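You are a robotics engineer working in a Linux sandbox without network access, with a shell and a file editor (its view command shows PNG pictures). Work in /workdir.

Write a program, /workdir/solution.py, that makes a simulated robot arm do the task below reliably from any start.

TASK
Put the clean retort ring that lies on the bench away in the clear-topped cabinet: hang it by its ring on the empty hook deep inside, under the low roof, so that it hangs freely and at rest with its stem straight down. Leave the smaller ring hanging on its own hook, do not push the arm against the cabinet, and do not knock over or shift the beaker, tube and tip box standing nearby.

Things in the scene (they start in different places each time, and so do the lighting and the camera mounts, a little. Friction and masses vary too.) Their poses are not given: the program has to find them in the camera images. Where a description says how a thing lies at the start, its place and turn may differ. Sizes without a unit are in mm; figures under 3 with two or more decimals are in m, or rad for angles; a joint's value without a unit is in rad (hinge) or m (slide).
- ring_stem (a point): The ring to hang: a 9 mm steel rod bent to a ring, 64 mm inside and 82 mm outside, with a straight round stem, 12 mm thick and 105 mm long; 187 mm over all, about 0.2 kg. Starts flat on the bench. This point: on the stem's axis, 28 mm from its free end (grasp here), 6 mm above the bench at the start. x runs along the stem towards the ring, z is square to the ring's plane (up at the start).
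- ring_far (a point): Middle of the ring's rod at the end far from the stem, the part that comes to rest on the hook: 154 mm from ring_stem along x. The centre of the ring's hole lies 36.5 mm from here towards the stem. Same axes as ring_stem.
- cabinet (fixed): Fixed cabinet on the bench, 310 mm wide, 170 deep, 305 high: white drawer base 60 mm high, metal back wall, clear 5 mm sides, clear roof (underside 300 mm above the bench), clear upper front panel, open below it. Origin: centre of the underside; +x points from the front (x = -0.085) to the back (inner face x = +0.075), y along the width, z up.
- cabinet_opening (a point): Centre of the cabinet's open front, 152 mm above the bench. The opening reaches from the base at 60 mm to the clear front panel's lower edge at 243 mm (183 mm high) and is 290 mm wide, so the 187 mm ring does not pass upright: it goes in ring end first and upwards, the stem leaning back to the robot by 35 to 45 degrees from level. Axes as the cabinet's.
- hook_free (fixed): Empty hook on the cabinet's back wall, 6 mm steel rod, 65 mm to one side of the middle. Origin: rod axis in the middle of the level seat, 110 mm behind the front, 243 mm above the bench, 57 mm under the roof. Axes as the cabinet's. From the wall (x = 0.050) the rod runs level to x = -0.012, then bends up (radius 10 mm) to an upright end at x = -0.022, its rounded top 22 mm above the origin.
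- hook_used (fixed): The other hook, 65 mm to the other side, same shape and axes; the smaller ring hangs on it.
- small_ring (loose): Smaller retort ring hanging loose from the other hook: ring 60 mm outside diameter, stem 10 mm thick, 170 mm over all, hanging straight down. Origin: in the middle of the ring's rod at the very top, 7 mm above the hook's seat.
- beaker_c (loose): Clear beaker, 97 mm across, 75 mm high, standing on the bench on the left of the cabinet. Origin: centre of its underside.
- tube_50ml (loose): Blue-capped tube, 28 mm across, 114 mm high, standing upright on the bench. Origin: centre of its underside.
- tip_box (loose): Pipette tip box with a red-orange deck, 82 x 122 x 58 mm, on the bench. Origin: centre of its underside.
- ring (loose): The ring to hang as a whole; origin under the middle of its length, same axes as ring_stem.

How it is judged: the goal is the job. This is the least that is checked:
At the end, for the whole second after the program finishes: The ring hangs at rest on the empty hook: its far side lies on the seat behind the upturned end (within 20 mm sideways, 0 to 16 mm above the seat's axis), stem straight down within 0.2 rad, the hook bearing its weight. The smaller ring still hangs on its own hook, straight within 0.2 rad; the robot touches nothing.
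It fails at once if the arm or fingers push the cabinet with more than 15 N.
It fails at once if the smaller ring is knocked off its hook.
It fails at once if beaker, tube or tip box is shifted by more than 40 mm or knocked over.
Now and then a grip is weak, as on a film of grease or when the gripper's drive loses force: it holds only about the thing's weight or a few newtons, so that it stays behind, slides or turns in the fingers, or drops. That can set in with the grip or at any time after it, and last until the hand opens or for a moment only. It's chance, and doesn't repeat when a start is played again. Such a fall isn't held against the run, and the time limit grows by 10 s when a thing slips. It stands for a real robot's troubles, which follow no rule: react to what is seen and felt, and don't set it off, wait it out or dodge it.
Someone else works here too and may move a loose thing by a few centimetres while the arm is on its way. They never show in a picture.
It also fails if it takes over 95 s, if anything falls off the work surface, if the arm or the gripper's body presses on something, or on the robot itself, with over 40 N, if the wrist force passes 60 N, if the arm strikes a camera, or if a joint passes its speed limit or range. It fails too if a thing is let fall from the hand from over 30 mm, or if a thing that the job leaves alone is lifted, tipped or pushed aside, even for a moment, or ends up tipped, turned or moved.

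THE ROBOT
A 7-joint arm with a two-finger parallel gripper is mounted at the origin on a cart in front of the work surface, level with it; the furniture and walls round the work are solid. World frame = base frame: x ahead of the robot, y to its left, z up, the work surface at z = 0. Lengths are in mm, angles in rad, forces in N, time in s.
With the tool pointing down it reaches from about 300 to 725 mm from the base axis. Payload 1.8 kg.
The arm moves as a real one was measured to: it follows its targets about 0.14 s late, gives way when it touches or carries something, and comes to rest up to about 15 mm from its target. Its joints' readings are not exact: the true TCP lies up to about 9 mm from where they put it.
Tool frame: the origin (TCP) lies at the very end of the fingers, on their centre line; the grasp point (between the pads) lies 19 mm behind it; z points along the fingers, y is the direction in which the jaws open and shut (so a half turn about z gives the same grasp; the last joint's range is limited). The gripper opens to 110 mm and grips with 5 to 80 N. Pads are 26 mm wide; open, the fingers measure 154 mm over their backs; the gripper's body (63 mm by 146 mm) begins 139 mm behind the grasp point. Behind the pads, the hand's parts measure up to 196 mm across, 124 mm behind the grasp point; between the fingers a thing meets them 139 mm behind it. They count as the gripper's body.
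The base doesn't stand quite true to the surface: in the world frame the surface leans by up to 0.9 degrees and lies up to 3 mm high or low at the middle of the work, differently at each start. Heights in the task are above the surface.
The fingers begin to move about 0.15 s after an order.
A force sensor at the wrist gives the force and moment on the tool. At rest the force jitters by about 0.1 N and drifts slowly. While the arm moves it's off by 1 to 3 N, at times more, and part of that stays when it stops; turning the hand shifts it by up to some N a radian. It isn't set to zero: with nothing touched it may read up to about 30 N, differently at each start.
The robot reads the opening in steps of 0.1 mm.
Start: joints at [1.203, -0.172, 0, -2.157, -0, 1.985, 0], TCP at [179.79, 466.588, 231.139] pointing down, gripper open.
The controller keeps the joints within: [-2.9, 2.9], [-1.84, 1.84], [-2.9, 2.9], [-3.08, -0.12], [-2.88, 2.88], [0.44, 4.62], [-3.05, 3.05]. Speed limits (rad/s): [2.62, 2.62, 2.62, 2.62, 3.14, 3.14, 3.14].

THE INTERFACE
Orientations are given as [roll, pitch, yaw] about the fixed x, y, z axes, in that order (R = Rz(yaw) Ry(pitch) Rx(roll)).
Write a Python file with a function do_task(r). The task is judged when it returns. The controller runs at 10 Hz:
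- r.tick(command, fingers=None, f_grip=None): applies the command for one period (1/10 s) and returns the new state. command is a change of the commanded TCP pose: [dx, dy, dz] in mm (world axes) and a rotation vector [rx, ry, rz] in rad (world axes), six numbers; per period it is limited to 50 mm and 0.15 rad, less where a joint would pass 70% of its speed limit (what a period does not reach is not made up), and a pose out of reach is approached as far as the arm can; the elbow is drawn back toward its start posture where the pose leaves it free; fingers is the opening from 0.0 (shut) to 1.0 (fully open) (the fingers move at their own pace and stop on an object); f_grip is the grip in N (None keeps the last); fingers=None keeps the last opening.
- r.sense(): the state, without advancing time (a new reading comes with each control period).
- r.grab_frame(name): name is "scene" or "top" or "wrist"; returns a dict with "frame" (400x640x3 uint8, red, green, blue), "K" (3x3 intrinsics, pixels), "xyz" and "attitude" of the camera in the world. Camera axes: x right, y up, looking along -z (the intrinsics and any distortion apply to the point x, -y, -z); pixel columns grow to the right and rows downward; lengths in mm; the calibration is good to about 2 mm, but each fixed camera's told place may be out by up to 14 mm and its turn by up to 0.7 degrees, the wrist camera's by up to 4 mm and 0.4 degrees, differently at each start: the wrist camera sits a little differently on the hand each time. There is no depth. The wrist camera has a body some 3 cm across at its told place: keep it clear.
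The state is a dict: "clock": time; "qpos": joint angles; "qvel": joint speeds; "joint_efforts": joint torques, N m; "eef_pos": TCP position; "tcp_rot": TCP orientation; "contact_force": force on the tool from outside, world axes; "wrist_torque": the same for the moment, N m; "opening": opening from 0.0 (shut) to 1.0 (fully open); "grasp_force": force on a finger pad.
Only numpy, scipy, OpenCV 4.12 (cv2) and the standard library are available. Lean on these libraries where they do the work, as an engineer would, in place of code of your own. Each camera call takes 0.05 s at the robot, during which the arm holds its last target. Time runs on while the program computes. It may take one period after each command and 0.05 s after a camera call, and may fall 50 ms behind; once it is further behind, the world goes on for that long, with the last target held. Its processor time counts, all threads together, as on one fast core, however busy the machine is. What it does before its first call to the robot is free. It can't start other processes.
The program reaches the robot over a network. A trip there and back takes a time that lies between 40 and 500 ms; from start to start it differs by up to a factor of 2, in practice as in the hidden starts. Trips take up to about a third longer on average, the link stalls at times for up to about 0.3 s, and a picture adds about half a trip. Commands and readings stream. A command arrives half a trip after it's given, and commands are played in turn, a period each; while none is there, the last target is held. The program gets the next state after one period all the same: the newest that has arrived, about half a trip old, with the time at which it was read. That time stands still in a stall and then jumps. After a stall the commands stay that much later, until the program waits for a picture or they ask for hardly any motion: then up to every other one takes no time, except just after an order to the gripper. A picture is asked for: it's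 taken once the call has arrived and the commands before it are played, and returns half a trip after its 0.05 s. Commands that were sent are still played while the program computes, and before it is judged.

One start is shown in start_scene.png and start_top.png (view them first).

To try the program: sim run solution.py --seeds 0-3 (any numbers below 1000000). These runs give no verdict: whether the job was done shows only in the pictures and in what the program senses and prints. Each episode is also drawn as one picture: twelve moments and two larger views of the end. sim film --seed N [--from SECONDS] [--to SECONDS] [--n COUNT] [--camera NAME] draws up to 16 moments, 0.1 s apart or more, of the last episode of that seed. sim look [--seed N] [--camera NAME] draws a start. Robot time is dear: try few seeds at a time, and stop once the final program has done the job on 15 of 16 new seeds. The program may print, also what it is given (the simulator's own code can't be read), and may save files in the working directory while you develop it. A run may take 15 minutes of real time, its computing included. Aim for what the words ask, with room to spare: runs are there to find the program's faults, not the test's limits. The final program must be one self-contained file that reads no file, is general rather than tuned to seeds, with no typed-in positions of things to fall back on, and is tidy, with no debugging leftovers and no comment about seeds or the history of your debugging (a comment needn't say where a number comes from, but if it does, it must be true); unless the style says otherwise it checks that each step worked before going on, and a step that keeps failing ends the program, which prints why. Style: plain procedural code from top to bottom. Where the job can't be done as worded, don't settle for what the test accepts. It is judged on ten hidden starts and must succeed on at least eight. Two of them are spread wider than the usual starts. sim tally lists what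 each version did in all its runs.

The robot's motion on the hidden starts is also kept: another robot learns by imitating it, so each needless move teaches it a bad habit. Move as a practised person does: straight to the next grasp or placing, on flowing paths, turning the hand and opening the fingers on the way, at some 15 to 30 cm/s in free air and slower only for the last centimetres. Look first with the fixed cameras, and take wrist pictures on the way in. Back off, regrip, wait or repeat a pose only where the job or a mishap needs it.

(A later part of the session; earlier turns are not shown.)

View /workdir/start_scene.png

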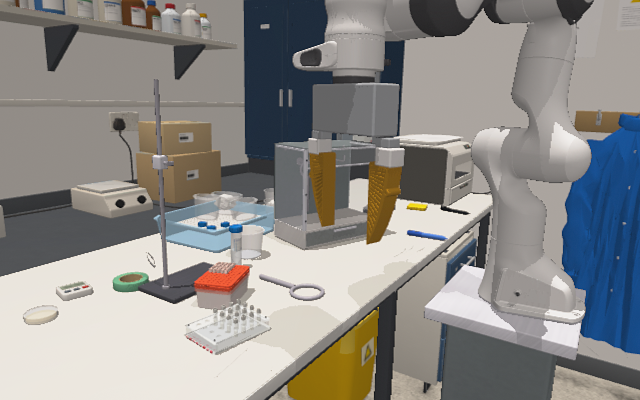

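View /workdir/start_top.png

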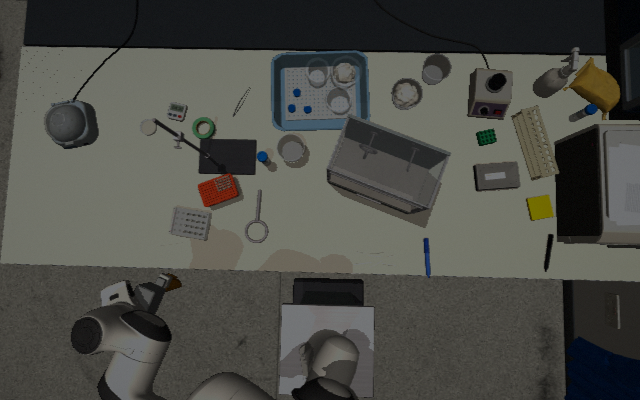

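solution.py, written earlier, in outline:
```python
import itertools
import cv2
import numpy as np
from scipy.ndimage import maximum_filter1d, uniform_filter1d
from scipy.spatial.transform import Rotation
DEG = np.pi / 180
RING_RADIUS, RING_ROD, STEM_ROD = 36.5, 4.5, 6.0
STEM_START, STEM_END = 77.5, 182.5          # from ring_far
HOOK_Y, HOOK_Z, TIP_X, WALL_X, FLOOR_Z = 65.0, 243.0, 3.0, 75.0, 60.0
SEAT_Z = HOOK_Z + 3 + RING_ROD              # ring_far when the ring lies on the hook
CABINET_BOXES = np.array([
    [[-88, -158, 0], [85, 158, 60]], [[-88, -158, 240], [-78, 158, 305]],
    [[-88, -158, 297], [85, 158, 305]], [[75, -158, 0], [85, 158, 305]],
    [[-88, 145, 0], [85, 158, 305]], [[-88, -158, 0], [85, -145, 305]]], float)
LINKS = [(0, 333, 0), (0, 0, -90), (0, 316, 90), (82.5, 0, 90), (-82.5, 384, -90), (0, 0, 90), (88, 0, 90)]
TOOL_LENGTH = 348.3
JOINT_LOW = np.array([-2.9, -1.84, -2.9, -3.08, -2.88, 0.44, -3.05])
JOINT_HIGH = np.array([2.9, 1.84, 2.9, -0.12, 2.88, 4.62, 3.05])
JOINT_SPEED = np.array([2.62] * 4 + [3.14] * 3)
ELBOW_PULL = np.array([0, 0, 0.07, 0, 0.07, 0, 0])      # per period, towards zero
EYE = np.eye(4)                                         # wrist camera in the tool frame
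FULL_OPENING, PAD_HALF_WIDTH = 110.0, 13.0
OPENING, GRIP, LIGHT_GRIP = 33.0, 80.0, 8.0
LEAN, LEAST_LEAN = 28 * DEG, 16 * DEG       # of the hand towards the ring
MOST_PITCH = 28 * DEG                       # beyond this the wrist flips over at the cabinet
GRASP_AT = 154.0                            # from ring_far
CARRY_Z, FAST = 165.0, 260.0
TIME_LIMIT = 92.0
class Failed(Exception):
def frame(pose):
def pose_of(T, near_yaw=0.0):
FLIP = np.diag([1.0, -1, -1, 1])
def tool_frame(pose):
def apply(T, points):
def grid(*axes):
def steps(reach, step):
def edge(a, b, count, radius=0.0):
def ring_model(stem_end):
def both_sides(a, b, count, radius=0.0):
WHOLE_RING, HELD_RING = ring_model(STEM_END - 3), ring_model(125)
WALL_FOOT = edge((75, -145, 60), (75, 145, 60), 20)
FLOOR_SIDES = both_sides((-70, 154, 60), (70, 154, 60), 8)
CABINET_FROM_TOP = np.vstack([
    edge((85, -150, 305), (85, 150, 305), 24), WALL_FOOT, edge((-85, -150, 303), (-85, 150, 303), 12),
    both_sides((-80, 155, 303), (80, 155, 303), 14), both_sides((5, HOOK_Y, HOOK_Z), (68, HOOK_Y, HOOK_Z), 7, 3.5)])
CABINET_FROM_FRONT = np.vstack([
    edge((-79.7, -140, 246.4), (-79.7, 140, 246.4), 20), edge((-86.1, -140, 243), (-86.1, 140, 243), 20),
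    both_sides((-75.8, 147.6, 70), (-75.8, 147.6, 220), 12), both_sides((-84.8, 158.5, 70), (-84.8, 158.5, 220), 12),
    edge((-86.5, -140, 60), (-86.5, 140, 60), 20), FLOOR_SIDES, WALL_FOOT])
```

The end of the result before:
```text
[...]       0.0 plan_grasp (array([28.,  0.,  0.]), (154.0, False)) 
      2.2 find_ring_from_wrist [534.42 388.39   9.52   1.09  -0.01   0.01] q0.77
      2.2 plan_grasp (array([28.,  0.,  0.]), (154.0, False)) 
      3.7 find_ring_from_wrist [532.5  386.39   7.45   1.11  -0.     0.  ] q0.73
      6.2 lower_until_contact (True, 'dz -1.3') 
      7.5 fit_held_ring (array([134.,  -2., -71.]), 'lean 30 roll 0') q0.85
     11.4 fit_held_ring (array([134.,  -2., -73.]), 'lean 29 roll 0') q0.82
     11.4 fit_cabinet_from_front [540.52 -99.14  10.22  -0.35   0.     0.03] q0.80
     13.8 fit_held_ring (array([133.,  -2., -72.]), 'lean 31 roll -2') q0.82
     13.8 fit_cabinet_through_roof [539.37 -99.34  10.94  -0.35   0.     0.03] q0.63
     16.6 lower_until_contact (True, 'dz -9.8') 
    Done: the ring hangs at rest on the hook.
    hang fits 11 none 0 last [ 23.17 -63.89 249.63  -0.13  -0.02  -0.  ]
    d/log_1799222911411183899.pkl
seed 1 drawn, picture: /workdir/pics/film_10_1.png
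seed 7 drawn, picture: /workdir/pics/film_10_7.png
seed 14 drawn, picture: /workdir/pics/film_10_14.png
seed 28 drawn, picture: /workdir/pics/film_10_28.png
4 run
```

```bash
cd /workdir; cat > sig.py <<'E'
import pickle,sys,numpy as np
np.set_printoptions(precision=1,suppress=True,linewidth=220)
L=pickle.load(open(sys.argv[1],'rb'));cum=np.cumsum([c[:3] for c,s in L['st']],0)+L['st'][0][1]['eef_pos']
for i,(c,s) in enumerate(L['st']):
    if float(sys.argv[2])<=s['clock']<=float(sys.argv[3]):print('%.2f'%s['clock'],cum[i],s['eef_pos'],np.degrees(s['tcp_rot']),s['contact_force'],'op %.1f g %.1f'%(s['opening']*110,s['grasp_force']))
E
python3 sig.py d/log_1799222952490808112.pkl 4.8 8.2; echo; python3 sig.py d/log_1799222952490808112.pkl 14 16.2;echo; python3 sig.py d/log_1799222968909677205.pkl 6 9.6;echo; python3 sig.py d/log_1799222968909677205.pkl 15.2 17.2; echo; python3 sig.py d/log_1799222924344498010.pkl 5.9 8.2;python3 sig.py d/log_1799222924344498010.pkl 12.5 18.5
python3 -c "
import pickle
from solution import *
np.set_printoptions(precision=2,suppress=True)
for e in pickle.load(open('d/log_1799222924344498010.pkl','rb'))['ev']:
  if e[0]=='fit_hanging_ring':print(pose_of(e[2]@frame([0,0,0,0,0,-np.pi/2])),apply(e[2],[[-182,0,0]]))
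"; sim film --seed 7 --from 6.5 --to 8.5 --n 6 --camera wrist
```

```text
5.24 [490.7 255.4  40.9] [488.6 253.1  38.4] [ 179.6   26.9 -105.2] [ 0.8 -4.7  0.7] op 33.0 g 0.1
5.34 [491.5 257.8  40.5] [488.5 254.1  38.5] [ 179.7   26.9 -105.1] [ 0.8 -5.4  0.2] op 33.0 g 0.1
5.46 [492.4 260.5  38. ] [488.6 254.6  38.6] [ 179.7   26.9 -105.1] [ 1.  -5.   0.5] op 33.0 g 0.1
5.56 [493.3 263.4  34.1] [488.7 255.1  38.7] [ 179.8   27.  -105.1] [ 0.5 -4.8  0.2] op 33.0 g 0.1
5.66 [494.3 266.1  29.5] [488.8 256.1  39. ] [ 179.8   27.2 -105. ] [ 0.7 -5.  -0.2] op 33.0 g 0.1
5.75 [495.  267.7  25.1] [488.9 258.   39.4] [ 179.9   27.5 -105. ] [ 0.5 -5.1  0.7] op 33.0 g 0.1
5.85 [495.3 268.   21.1] [488.8 260.5  39.1] [-180.    27.8 -104.9] [ 0.5 -5.4  1.7] op 33.0 g 0.3
5.94 [495.7 267.7  17.6] [489.3 262.   37.6] [-179.7   28.  -104.8] [ 0.9 -6.1  2.1] op 33.0 g 1.1
6.07 [495.9 267.4  14.8] [491.1 263.7  35.1] [-179.4   28.2 -104.8] [ 1.4 -5.8  3.2] op 33.0 g 1.4
6.15 [495.8 267.1  12.7] [492.6 264.7  33.1] [-179.3   28.4 -104.7] [ 1.7 -5.8  4.8] op 33.0 g 1.9
6.25 [495.8 267.1  10.7] [494.3 265.4  30.6] [-179.2   28.5 -104.7] [ 1.9 -4.5  3.6] op 33.0 g 1.3
6.34 [495.8 267.1   8.7] [495.4 265.7  27.7] [-179.2   28.4 -104.7] [ 2.3 -4.9  4.6] op 33.0 g 1.7
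6.45 [495.8 267.1   6.7] [496.6 265.9  24.9] [-179.3   28.4 -104.8] [ 2.9 -5.   4.6] op 33.0 g 1.9
6.53 [495.8 267.1   4.7] [497.4 266.   23.3] [-179.3   28.4 -104.8] [ 2.4 -5.3  4.7] op 33.0 g 1.9
6.62 [495.8 267.1   2.7] [498.  266.1  21.9] [-179.3   28.4 -104.8] [ 3.1 -5.7  5.4] op 33.0 g 2.0
6.77 [495.8 267.1   0.7] [499.  266.2  20.1] [-179.2   28.5 -104.9] [ 3.1 -5.5  5.3] op 33.0 g 2.2
6.86 [495.8 267.1  -1.3] [499.6 266.3  19. ] [-179.2   28.5 -104.9] [ 3.5 -5.3  5.8] op 33.0 g 2.3
6.95 [495.8 267.1  -3.3] [500.2 266.4  17.9] [-179.1   28.6 -104.9] [ 3.1 -5.2  5.4] op 32.9 g 2.3
7.06 [495.8 267.1  15.8] [500.9 266.4  16.4] [-179.1   28.6 -104.9] [ 3.1 -5.3  6.1] op 32.9 g 2.5
7.16 [495.8 267.1  15.8] [501.7 266.4  14.9] [-179.    28.6 -104.9] [ 3.6 -5.2  6. ] op 32.9 g 2.6
7.25 [495.8 267.1  15.8] [502.3 266.5  13.6] [-179.    28.7 -104.9] [ 3.2 -5.8  7.2] op 32.9 g 3.3
7.35 [495.8 267.1  15.8] [502.9 266.5  13.9] [-178.9   28.7 -104.8] [ 2.2 -4.7  3.4] op 33.0 g 1.5
7.43 [495.8 267.1  15.8] [502.8 266.7  13.9] [-178.8   28.5 -104.4] [ 2.  -5.3  3.7] op 33.0 g 1.6
7.56 [495.8 267.1  15.8] [501.4 268.1  13.7] [-178.8   28.5 -104.1] [ 0.2 -5.5  1.2] op 9.6 g 11.5
7.64 [495.8 267.1  15.8] [500.8 268.9  13.6] [-178.9   28.5 -104.1] [ 1.3 -5.6  2.1] op 6.7 g 79.7
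7.74 [495.7 266.9  17. ] [500.9 268.9  13.8] [-178.9   28.5 -104.1] [-1.4 -6.1 10. ] op 5.0 g 41.5
7.85 [493.7 266.   23. ] [501.1 270.1  15.7] [-178.9   28.7 -104. ] [ 1.1 -4.9  2.6] op 8.4 g 7.4
7.97 [491.9 264.3  33.2] [501.1 270.1  15.7] [-178.9   28.7 -104. ] [ 0.8 -4.6  2.3] op 8.5 g 7.1
8.05 [490.4 262.3  46.5] [501.1 270.   15.7] [-178.9   28.7 -103.9] [ 1.1 -4.3  2.3] op 8.5 g 7.1
8.16 [489.2 260.5  58.8] [500.9 269.1  15.7] [-179.    28.4 -104. ] [ 0.4 -4.3  1. ] op 8.5 g 7.0

14.01 [502.1 264.4  18.2] [494.9 263.   37.1] [-179.8   27.7 -106.1] [ 0.2 -4.8 -0.3] op 33.0 g 0.0
14.11 [502.9 264.4  15.9] [493.4 263.3  31.2] [-179.9   27.6 -106.1] [ 0.8 -4.7  0.4] op 33.0 g 0.3
14.22 [502.9 264.4  13.9] [494.5 263.2  26.7] [-179.7   27.5 -106.1] [ 0.4 -4.7  2.2] op 33.0 g 0.7
14.31 [502.9 264.4  11.9] [495.9 263.   24.3] [-179.7   27.5 -106.1] [ 0.9 -4.6  1.3] op 33.0 g 0.6
14.42 [502.9 264.4   9.9] [497.  262.8  21.6] [-179.8   27.6 -106.1] [ 1.5 -4.6  1.4] op 33.0 g 0.6
14.52 [502.9 264.4   7.9] [498.  262.6  19.5] [-179.8   27.6 -106.1] [ 1.1 -4.8  1.5] op 33.0 g 0.7
14.62 [502.9 264.4   5.9] [498.7 262.6  17.7] [-179.8   27.6 -106.2] [ 1.4 -4.8  1.6] op 33.0 g 0.8
14.71 [502.9 264.4   3.9] [499.3 262.6  16.3] [-179.7   27.7 -106.2] [ 1.4 -5.3  2.4] op 33.0 g 0.9
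14.81 [502.9 264.4   1.9] [499.9 262.7  14.9] [-179.6   27.7 -106.2] [ 1.6 -4.6  2.5] op 33.0 g 1.0
14.92 [502.9 264.4  -0.1] [500.5 262.8  13.5] [-179.6   27.8 -106.2] [ 2.  -4.9  3.8] op 33.0 g 1.2
15.01 [502.9 264.4  -2.1] [500.9 262.9  12.4] [-179.5   27.8 -106.2] [ 1.6 -5.6  4.3] op 33.0 g 1.9
15.11 [502.9 264.4  12.3] [501.2 263.1  11.8] [-179.5   27.9 -106.2] [ 1.1 -6.   4.6] op 33.0 g 2.1
15.22 [502.9 264.4  12.3] [501.2 263.1  11. ] [-179.5   28.  -106.2] [ 1.1 -6.   6.1] op 33.0 g 3.2
15.29 [502.9 264.4  12.3] [501.4 263.2  10.8] [-179.5   28.1 -106.1] [ 0.5 -6.6  7. ] op 33.0 g 3.5
15.42 [502.9 264.4  12.3] [502.1 263.4  11.3] [-179.4   28.2 -106.1] [-0.3 -5.9  4.3] op 33.0 g 2.2
15.50 [502.9 264.4  12.3] [502.5 263.5  11.5] [-179.4   28.2 -106.1] [-0.5 -6.   3.6] op 33.0 g 1.8
15.62 [502.9 264.4  12.3] [502.5 263.9  11.7] [-179.4   28.2 -106.1] [ 0.7 -6.2  2.2] op 9.6 g 9.0
15.67 [502.9 264.4  12.3] [502.5 264.   11.7] [-179.4   28.2 -106.1] [-2.  -7.4  6.8] op 4.0 g 64.8
15.82 [502.9 264.2  13.5] [502.7 264.   12. ] [-179.3   28.2 -106. ] [-3.3 -7.3  7.1] op 2.0 g 80.2
15.90 [502.2 264.4  18.6] [502.7 264.   12. ] [-179.3   28.2 -106. ] [-3.2 -7.6  7.3] op 1.8 g 80.2
15.99 [501.4 263.7  28.6] [502.7 264.   12. ] [-179.3   28.2 -106. ] [-3.2 -7.4  7.4] op 1.8 g 80.2
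16.12 [500.6 262.5  41.7] [502.7 264.   12.1] [-179.3   28.2 -106. ] [-1.8 -6.1  5.7] op 1.8 g 80.2

6.02 [572.5  22.6  10.2] [564.8  18.6  24.2] [-179.6   28.1  158.2] [ 2.6  1.7 -0.7] op 33.0 g 0.0
6.17 [572.5  22.6   8.2] [565.   20.2  17.7] [-179.5   27.9  158.3] [ 3.7  2.8 -1.9] op 33.0 g 0.0
6.26 [572.5  22.6   6.2] [565.1  21.3  15.2] [-179.5   27.9  158.4] [ 3.1  3.  -1.7] op 33.0 g 0.0
6.36 [572.5  22.6   4.2] [565.5  22.   13.5] [-179.5   27.9  158.4] [ 2.7  2.3 -0.9] op 33.0 g 0.0
6.47 [572.5  22.6   2.2] [565.8  22.1  12. ] [-179.6   28.   158.4] [ 3.1  2.5 -1. ] op 33.0 g 0.0
6.56 [572.5  22.6   0.2] [566.   21.9  10.7] [-179.6   28.   158.4] [ 3.2  2.3 -1.1] op 33.0 g 0.0
6.64 [572.5  22.6  -1.8] [566.   21.7   9.4] [-179.6   28.   158.4] [ 3.1  2.5 -0.4] op 33.0 g 0.5
6.77 [572.5  22.6  -3.8] [566.6  21.8   8.5] [-179.6   28.2  158.4] [0.6 2.7 2.7] op 33.0 g 1.9
6.85 [572.5  22.6  -5.8] [566.5  21.8   8.4] [-179.7   28.3  158.4] [0.8 2.3 2.8] op 33.0 g 2.2
6.97 [572.5  22.6   7.8] [566.5  21.8   8.2] [-179.7   28.4  158.4] [-0.   2.3  3.9] op 33.0 g 2.6
7.07 [572.5  22.6   7.8] [566.6  21.8   8. ] [-179.8   28.5  158.3] [-0.8  2.1  5.3] op 33.0 g 3.4
7.14 [572.5  22.6   7.8] [566.6  21.8   7.8] [-179.8   28.6  158.3] [-1.2  2.3  6.5] op 33.0 g 3.8
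7.26 [572.5  22.6   7.8] [566.7  21.9   7.8] [-179.9   28.7  158.2] [-2.4  1.6  6.7] op 33.0 g 4.0
7.37 [572.5  22.6   7.8] [567.2  21.9   7.9] [179.9  28.5 157.9] [-2.5  1.6  5.8] op 33.0 g 3.5
7.47 [572.5  22.6   7.8] [568.2  22.2   8.5] [179.7  28.5 157.8] [2.4 2.4 2.5] op 21.5 g 1.9
7.58 [572.5  22.6   7.8] [569.7  23.    9.4] [179.6  28.5 157.8] [ 3.   1.9 -1.6] op 6.8 g 80.1
7.62 [572.4  22.6   9. ] [569.6  23.    9.3] [179.6  28.5 157.8] [ 3.   1.9 -1.4] op 6.8 g 80.1
7.76 [571.8  22.2  13.7] [569.6  22.9   9.2] [179.6  28.5 157.7] [ 3.6  1.8 -1.1] op 6.8 g 80.2
7.88 [570.7  22.2  23.5] [569.6  22.9   9.2] [179.5  28.5 157.7] [ 3.2  1.8 -0.9] op 6.8 g 80.2
7.96 [569.1  22.5  36.6] [569.6  22.9   9.2] [179.5  28.4 157.7] [ 3.1  1.8 -0.4] op 6.8 g 80.3
8.07 [567.6  22.8  48.8] [569.9  23.    9.3] [179.5  28.3 157.7] [ 1.8  2.1 -1.4] op 6.8 g 80.2
8.17 [566.5  23.   56.8] [571.1  23.5   9.7] [179.6  28.  157.7] [ 2.4  2.5 -2.8] op 6.8 g 80.1
8.26 [565.8  22.8  60.2] [572.9  25.   11. ] [179.6  27.5 157.7] [ 2.9  2.5 -4.4] op 6.8 g 79.8
8.35 [564.9  22.3  60.9] [575.2  26.8  15.7] [179.6  27.2 157.7] [ 3.6  2.6 -4.2] op 6.8 g 79.8
9.01 [563.7  21.3  62.2] [568.6  26.1  50.3] [179.8  27.7 157.9] [ 3.2  2.2 -3.6] op 6.8 g 79.8
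9.10 [563.4  20.8  68.8] [568.3  26.1  50. ] [179.8  27.7 157.9] [ 3.   2.4 -3.6] op 6.8 g 79.8
9.21 [562.9  20.5  84.1] [568.2  26.2  50. ] [179.8  27.7 157.9] [ 3.2  2.2 -3.2] op 6.8 g 79.8
9.31 [562.4  20.3 104.8] [568.2  26.2  50. ] [179.8  27.7 157.9] [ 3.1  2.5 -3.2] op 6.8 g 79.8
9.41 [561.8  19.9 126.7] [568.2  26.   50.3] [179.8  27.6 157.9] [ 3.   2.4 -4.2] op 6.8 g 79.8
9.50 [559.8  20.6 146.7] [568.6  25.7  53.1] [179.8  27.4 157.8] [ 2.3  2.3 -3.1] op 4.0 g 3.0

15.25 [579.7  30.1   8.5] [572.4  26.9  16.5] [180.   27.5 159.2] [ 3.1  2.5 -1.2] op 33.0 g 0.0
15.34 [579.7  30.1   6.5] [572.6  27.5  15.1] [180.   27.5 159.2] [ 2.9  2.4 -1.3] op 33.0 g 0.0
15.45 [579.7  30.1   4.5] [572.7  27.5  13.7] [180.   27.6 159.2] [ 3.   2.3 -0.9] op 33.0 g 0.0
15.53 [579.7  30.1   2.5] [572.8  27.2  12.4] [180.   27.6 159.2] [ 3.6  2.  -0.5] op 33.0 g 0.0
15.66 [579.7  30.1   0.5] [572.7  26.9  10.2] [180.   27.6 159.2] [ 3.   2.6 -0.8] op 33.0 g 0.0
15.76 [579.7  30.1  -1.5] [572.9  26.9   8.5] [179.9  27.7 159.2] [ 2.7  3.1 -0.3] op 33.0 g 0.6
15.85 [579.7  30.1  -3.5] [573.5  26.9   7.6] [179.9  27.7 159.2] [2.1 2.5 1.1] op 33.0 g 1.2
15.95 [579.7  30.1  -5.5] [573.7  26.9   7.1] [179.9  27.9 159.2] [1.1 2.5 2.2] op 33.0 g 1.8
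16.06 [579.7  30.1  -7.4] [573.7  26.9   6.8] [179.9  28.  159.1] [0.6 2.5 3. ] op 33.0 g 2.1
16.07 [579.7  30.1   6.7] [573.7  26.9   6.8] [179.9  28.  159.1] [0.7 2.4 3.2] op 33.0 g 2.1
16.07 [579.7  30.1   6.7] [573.7  26.9   6.8] [179.9  28.  159.1] [0.7 2.4 3.2] op 33.0 g 2.1
16.34 [579.7  30.1   6.7] [573.9  26.9   5.8] [179.8  28.3 159.1] [-0.7  2.3  5.8] op 33.0 g 3.6
16.46 [579.7  30.1   6.7] [574.   26.9   5.6] [179.7  28.4 159.1] [-1.1  2.   6.4] op 33.0 g 3.9
16.55 [579.7  30.1   6.7] [574.4  27.    5.9] [179.6  28.3 158.8] [-1.6  2.5  5.5] op 33.0 g 3.4
16.63 [579.7  30.1   6.7] [574.9  27.    6.1] [179.5  28.2 158.6] [-1.2  2.4  4.9] op 33.0 g 3.0
16.75 [579.7  30.1   6.7] [576.7  27.5   7.4] [179.4  28.2 158.5] [1.8 3.3 2.4] op 9.6 g 9.9
16.86 [579.7  30.1   6.7] [577.2  27.7   7.7] [179.3  28.3 158.5] [ 2.7  2.1 -0.2] op 2.4 g 80.2
16.93 [579.7  30.1   6.7] [577.2  27.7   7.7] [179.3  28.3 158.5] [ 3.   2.  -0.1] op 2.3 g 80.1
17.06 [579.7  30.1   6.7] [577.2  27.7   7.7] [179.3  28.3 158.5] [ 2.7  2.1 -0.2] op 2.3 g 80.1
17.16 [579.7  30.1   6.7] [577.2  27.7   7.7] [179.3  28.3 158.5] [ 2.6  2.1 -0.2] op 2.3 g 80.1

5.95 [537.2 111.4   7.6] [533.8 111.3  17. ] [-179.9   28.1  118.2] [ 0.3 -3.3 -2.3] op 33.0 g 0.0
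6.03 [537.2 111.4   5.6] [533.4 111.5  15. ] [-179.8   28.1  118.2] [ 0.8 -4.  -1.4] op 33.0 g 0.0
6.16 [537.2 111.4   3.6] [533.1 111.7  13. ] [-179.8   28.1  118.2] [ 1.2 -3.4 -2. ] op 33.0 g 0.0
6.24 [537.2 111.4   1.6] [533.1 111.7  11.9] [-179.9   28.1  118.2] [ 0.7 -3.2 -1.4] op 33.0 g 0.0
6.34 [537.2 111.4  -0.4] [533.1 111.7  10.4] [-179.9   28.1  118.2] [ 0.3 -3.3 -2. ] op 33.0 g 0.0
6.43 [537.2 111.4  -2.4] [533.1 111.6   8.8] [-179.9   28.1  118.2] [ 1.2 -2.9 -1. ] op 33.0 g 0.3
6.53 [537.2 111.4  -4.4] [533.3 111.5   7.7] [-179.9   28.1  118.2] [ 0.2 -3.1  1.4] op 33.0 g 1.8
6.62 [537.2 111.4  -6.4] [533.4 111.7   7.7] [-180.    28.2  118.2] [-0.4 -3.5  1.6] op 33.0 g 1.7
6.76 [537.2 111.4   6.8] [533.4 111.6   7.4] [180.   28.3 118.1] [-0.8 -3.2  3.3] op 33.0 g 2.4
6.85 [537.2 111.4   6.8] [533.5 111.7   7.2] [179.9  28.3 118.1] [-1.3 -3.2  4.2] op 33.0 g 3.0
6.89 [537.2 111.4   6.8] [533.5 111.7   7.1] [179.9  28.4 118.1] [-1.6 -3.5  4.7] op 33.0 g 3.2
7.04 [537.2 111.4   6.8] [533.5 111.8   6.9] [179.9  28.4 118.1] [-2.  -3.5  6.1] op 33.0 g 3.9
7.13 [537.2 111.4   6.8] [533.7 111.7   7.1] [179.9  28.4 118.1] [-2.3 -3.3  5.2] op 33.0 g 3.2
7.23 [537.2 111.4   6.8] [533.7 111.8   7.2] [179.9  28.4 118.1] [ 0.5 -3.4  3.5] op 28.3 g 3.0
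7.33 [537.2 111.4   6.8] [535.1 112.1   7.9] [179.7  28.4 117.9] [ 0.6 -3.1  0.2] op 6.8 g 80.5
7.46 [537.2 111.5   8. ] [535.1 112.1   7.8] [179.7  28.3 117.9] [-0.7 -3.8  3.9] op 6.8 g 80.6
7.53 [536.5 112.   12.9] [535.1 112.1   7.8] [179.7  28.3 117.9] [-1.4 -3.6  4.4] op 6.8 g 80.6
7.63 [535.6 113.   22.8] [535.1 112.1   7.8] [179.7  28.3 117.9] [-1.4 -3.6  4.8] op 6.8 g 80.6
7.73 [534.6 114.4  35.9] [535.1 112.1   7.8] [179.7  28.3 117.9] [-1.4 -3.7  4.7] op 6.8 g 80.6
7.84 [533.7 115.8  48. ] [535.1 112.1   7.8] [179.7  28.3 117.9] [-0.7 -3.9  2.2] op 6.8 g 80.5
7.95 [533.  116.7  55.9] [535.2 112.3   8.1] [179.7  28.3 117.9] [ 0.8 -4.1 -1.5] op 6.8 g 80.3
8.04 [532.7 117.   59.3] [535.1 112.4  10. ] [179.7  28.3 117.8] [ 0.3 -3.8 -4.9] op 6.8 g 80.0
8.14 [532.6 117.   60.1] [535.1 113.2  15.6] [179.7  28.5 117.7] [ 0.9 -3.6 -4.7] op 6.8 g 80.0
13.13 [ 419.4 -235.8  110.5] [ 410.7 -233.7  103.6] [-179.6  -19.2   -3.5] [-0.4 -4.4 -4. ] op 6.8 g 80.0
13.22 [ 421.9 -237.2  113.7] [ 410.7 -233.8  103.6] [-179.6  -19.2   -3.5] [-0.1 -4.6 -4.1] op 6.8 g 80.0
13.33 [ 426.6 -239.7  117.8] [ 410.7 -233.9  103.6] [-179.6  -19.2   -3.5] [-0.4 -4.3 -4.2] op 6.8 g 80.0
13.41 [ 433.9 -243.1  122.4] [ 410.8 -233.8  103.7] [-179.6  -19.2   -3.5] [-0.4 -4.6 -4.6] op 6.8 g 80.0
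13.54 [ 441.8 -246.9  127.1] [ 411.4 -234.   104. ] [-179.6  -19.4   -3.4] [-0.5 -4.2 -4.3] op 6.8 g 80.0
13.64 [ 449.3 -250.5  131.6] [ 412.6 -234.7  105.1] [-179.6  -19.6   -3.3] [-0.5 -4.  -5.4] op 6.8 g 80.0
13.72 [ 455.8 -253.6  136.1] [ 415.3 -236.2  107.8] [-179.7  -20.    -3.2] [-0.7 -4.4 -5.5] op 6.8 g 80.0
13.86 [ 460.4 -255.5  140.9] [ 421.8 -239.6  114.4] [-179.9  -20.8   -3.1] [-0.2 -4.2 -5.8] op 6.8 g 80.0
13.94 [ 463.5 -256.6  147.2] [ 427.  -241.8  119. ] [-180.   -21.4   -3. ] [-0.9 -3.7 -4.6] op 6.8 g 80.0
14.03 [ 465.9 -257.1  154.4] [ 432.9 -244.5  123.5] [179.9 -22.   -2.9] [-0.8 -4.7 -4.9] op 6.8 g 80.0
14.12 [ 468.3 -257.4  160.8] [ 439.2 -247.6  128. ] [179.8 -22.4  -2.8] [ 0.1 -4.5 -4.6] op 6.8 g 80.0
14.24 [ 472.1 -257.9  165.1] [ 446.1 -251.7  133.1] [179.7 -22.5  -2.6] [-0.6 -4.7 -3.5] op 6.8 g 80.0
14.33 [ 477.1 -258.1  166.6] [ 450.6 -253.2  137.1] [179.8 -22.5  -2.4] [-0.8 -4.9 -4.4] op 6.8 g 80.0
14.44 [ 483.2 -258.5  166.5] [ 455.8 -252.7  143.1] [179.9 -22.6  -2. ] [-0.9 -3.8 -5.3] op 6.8 g 80.0
14.56 [ 489.2 -259.3  166.2] [ 461.5 -251.5  150.1] [-180.   -22.7   -1.5] [-0.6 -3.4 -5. ] op 6.8 g 80.0
14.66 [ 493.8 -260.4  165.9] [ 465.8 -251.1  155.7] [180.  -22.8  -1.1] [ 0.2 -4.4 -4.1] op 6.8 g 80.0
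14.69 [ 496.8 -261.5  166.2] [ 467.2 -251.2  157.3] [179.9 -22.9  -1. ] [-0.2 -4.6 -4.3] op 6.8 g 80.0
14.83 [ 497.9 -262.2  166.3] [ 472.9 -251.9  161.5] [179.7 -23.1  -0.8] [-0.5 -4.3 -3.9] op 6.8 g 80.0
14.96 [ 498.9 -262.7  166.4] [ 478.2 -251.7  161.5] [179.9 -23.2  -0.9] [-0.8 -4.9 -4.7] op 6.8 g 80.0
15.52 [ 499.6 -263.2  166.2] [ 490.  -256.1  157.8] [179.9 -22.7  -1.4] [-0.2 -4.2 -4.5] op 6.8 g 80.0
15.66 [ 500.1 -262.6  166. ] [ 490.  -256.3  157.8] [179.9 -22.7  -1.4] [-0.4 -4.3 -4.5] op 6.8 g 80.0
15.75 [ 501.4 -262.   164.4] [ 490.  -256.3  157.8] [179.9 -22.7  -1.4] [-0.6 -4.3 -4.6] op 6.8 g 80.0
15.85 [ 503.4 -261.7  161.8] [ 490.  -256.3  157.9] [179.9 -22.8  -1.5] [-0.5 -4.3 -4.2] op 6.8 g 80.0
15.94 [ 506.  -261.9  158.6] [ 490.3 -256.   158. ] [-180.   -22.8   -1.6] [-0.2 -4.5 -4.4] op 6.8 g 80.0
15.99 [ 508.3 -262.2  155.2] [ 490.5 -255.7  158.1] [-179.9  -22.8   -1.7] [-0.6 -4.6 -4.6] op 6.8 g 80.0
16.15 [ 510.5 -262.6  151.8] [ 493.9 -255.2  158.5] [-179.6  -23.4   -2.5] [-0.7 -4.1 -4.2] op 6.8 g 80.0
16.25 [ 511.9 -262.9  148. ] [ 497.6 -255.6  157.9] [-179.4  -24.    -3.3] [-0.6 -3.8 -4.6] op 6.8 g 80.0
16.35 [ 512.3 -262.9  144.4] [ 501.2 -256.8  155.8] [-179.2  -24.7   -3.7] [-0.7 -4.4 -4. ] op 6.8 g 80.0
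16.44 [ 512.1 -262.6  141.2] [ 503.3 -258.5  152.5] [-179.2  -25.4   -4. ] [-0.4 -4.  -4. ] op 6.8 g 80.0
16.55 [ 511.7 -262.   138.5] [ 504.7 -260.5  147.7] [-179.2  -26.1   -4.1] [-0.8 -4.6 -4.9] op 6.8 g 80.0
16.65 [ 511.7 -262.   136.5] [ 505.6 -261.3  143.1] [-179.3  -26.7   -4. ] [-0.5 -4.7 -4.3] op 6.8 g 80.0
16.73 [ 511.7 -262.   134.5] [ 506.1 -261.1  139.9] [-179.4  -27.    -3.9] [-0.5 -3.8 -4.7] op 6.8 g 80.0
16.85 [ 511.7 -262.   132.5] [ 506.3 -260.2  135.3] [-179.5  -27.3   -3.5] [-0.1 -4.3 -5.1] op 6.8 g 80.0
16.94 [ 511.7 -262.   130.5] [ 506.2 -259.6  132.7] [-179.6  -27.4   -3.4] [-0.2 -4.3 -3.9] op 6.8 g 80.0
17.05 [ 511.7 -262.   128.5] [ 506.  -259.3  130.5] [-179.6  -27.5   -3.3] [-0.4 -4.3 -4.4] op 6.8 g 80.0
17.12 [ 511.7 -262.   126.5] [ 506.  -259.4  129.6] [-179.6  -27.5   -3.3] [ 0.  -4.  -4.2] op 6.8 g 80.0
17.25 [ 511.7 -262.   124.5] [ 506.7 -259.7  128.8] [-179.6  -27.7   -3.2] [ 0.  -4.  -3.7] op 6.8 g 80.0
17.35 [ 511.7 -262.   122.5] [ 507.3 -259.7  128.3] [-179.6  -27.9   -3.2] [ 0.2 -4.2 -3.7] op 6.8 g 80.0
17.40 [ 511.7 -262.   120.6] [ 507.6 -259.8  128. ] [-179.7  -28.    -3.2] [ 0.3 -4.4 -3. ] op 6.8 g 80.0
17.52 [ 511.7 -262.   119.2] [ 508.4 -259.8  127.3] [-179.7  -28.2   -3.2] [ 0.8 -4.1 -2.5] op 6.8 g 80.0
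17.64 [ 511.7 -262.   130. ] [ 509.4 -259.9  126.5] [-179.8  -28.4   -3.2] [ 0.4 -4.2 -1.9] op 6.8 g 80.0
17.73 [ 511.7 -262.   130. ] [ 510.  -260.   126.1] [-179.8  -28.5   -3.2] [ 0.9 -3.9 -1.3] op 6.8 g 80.0
17.85 [ 511.7 -262.   130. ] [ 510.7 -260.   125.5] [-179.9  -28.7   -3.2] [ 1.2 -4.2 -0.7] op 6.8 g 80.0
17.95 [ 511.7 -262.   130. ] [ 511.1 -259.9  125.4] [-179.9  -28.8   -3.2] [ 0.2 -4.6 -1.7] op 6.8 g 80.0
18.04 [ 511.3 -262.   130.7] [ 511.3 -259.7  125.4] [-180.   -28.8   -3.1] [-0.4 -4.6 -2. ] op 6.8 g 80.0
18.12 [ 508.4 -261.1  134.1] [ 511.3 -259.5  125.4] [-180.   -28.8   -3.1] [-0.2 -4.5 -2. ] op 11.8 g 0.2
18.25 [ 504.3 -260.4  140.4] [ 511.8 -258.7  125.4] [180.  -28.7  -2.9] [-0.2 -4.6 -1.7] op 31.2 g 0.0
18.35 [ 499.1 -260.   148.8] [ 512.1 -258.1  125.4] [180.  -28.7  -2.9] [-0.2 -4.3 -2.1] op 32.8 g 0.0
18.44 [ 493.9 -259.9  157.4] [ 512.  -258.2  125.4] [179.8 -28.7  -2.6] [-0.4 -4.  -1.6] op 33.0 g 0.0
[ 22.24 -65.88 248.72   0.1   -0.02   0.05] [[ 32.33 -68.25  67.01]]
[ 22.08 -66.09 249.14   0.14  -0.02   0.08] [[ 37.78 -67.17  67.82]]
[ 22.34 -66.35 248.98   0.18  -0.02   0.1 ] [[ 40.91 -66.57  67.93]]
[ 22.36 -66.59 249.18   0.19  -0.02   0.07] [[ 35.06 -67.12  67.62]]
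[ 19.45 -68.48 246.19   0.19   0.05   0.07] [[ 31.17 -57.6   64.9 ]]
[ 22.93 -66.29 248.92   0.25  -0.02  -0.03] [[ 17.76 -71.58  67.07]]
[  9.1  -68.62 253.04   0.37   0.02   0.1 ] [[ 24.23 -58.03  71.97]]
[ 22.57 -66.45 248.98   0.26  -0.02  -0.  ] [[ 23.23 -70.55  67.03]]
[  7.35 -68.59 253.98   0.4    0.01   0.12] [[ 26.77 -57.5   73.36]]
[ 22.61 -69.35 248.39   0.24   0.06   0.02] [[ 23.94 -57.09  66.81]]
[  6.94 -68.83 254.04   0.4    0.01   0.13] [[ 27.52 -57.52  73.56]]
[  8.26 -69.17 253.61   0.4    0.02   0.12] [[ 26.02 -57.16  72.88]]
[ 22.67 -69.47 248.87   0.24   0.07   0.02] [[ 23.04 -56.92  67.3 ]]
[ 21.75 -68.82 249.38   0.23   0.06   0.03] [[ 23.9  -57.28  67.75]]
[  7.69 -68.9  253.3    0.4    0.02   0.12] [[ 27.44 -57.44  72.73]]
[  7.53 -68.96 253.52   0.4    0.02   0.13] [[ 27.51 -57.47  72.99]]
[ 22.72 -66.55 249.08   0.26  -0.02   0.  ] [[ 24.48 -70.3   67.13]]
[  6.51 -69.01 253.06   0.41   0.     0.14] [[ 30.29 -57.91  72.97]]
[  6.94 -68.64 253.96   0.4    0.01   0.13] [[ 27.77 -57.63  73.49]]
[ 22.45 -68.92 248.54   0.23   0.06   0.02] [[ 24.04 -57.25  66.92]]
[  7.01 -68.99 253.77   0.41   0.01   0.13] [[ 28.04 -57.55  73.35]]
[ 22.96 -66.5  248.94   0.26  -0.02   0.  ] [[ 24.36 -70.57  66.99]]
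[ 22.57 -66.53 249.12   0.26  -0.02   0.01] [[ 24.88 -70.41  67.17]]
[ 21.64 -68.71 248.9    0.23   0.06   0.03] [[ 24.91 -57.48  67.28]]
[ 21.09 -68.03 248.67   0.22   0.05   0.04] [[ 26.31 -57.86  67.03]]
[  7.55 -68.88 254.03   0.4    0.02   0.12] [[ 26.59 -57.35  73.4 ]]
[  7.78 -68.86 253.4    0.4    0.02   0.12] [[ 26.74 -57.33  72.76]]
[ 21.52 -68.7  249.15   0.23   0.06   0.03] [[ 24.69 -57.45  67.53]]
[ 22.72 -69.6  248.69   0.24   0.07   0.02] [[ 23.18 -56.83  67.14]]
[ 22.07 -68.97 248.91   0.23   0.06   0.03] [[ 24.12 -57.24  67.3 ]]
picture: /workdir/pics/part_2_7.png
```

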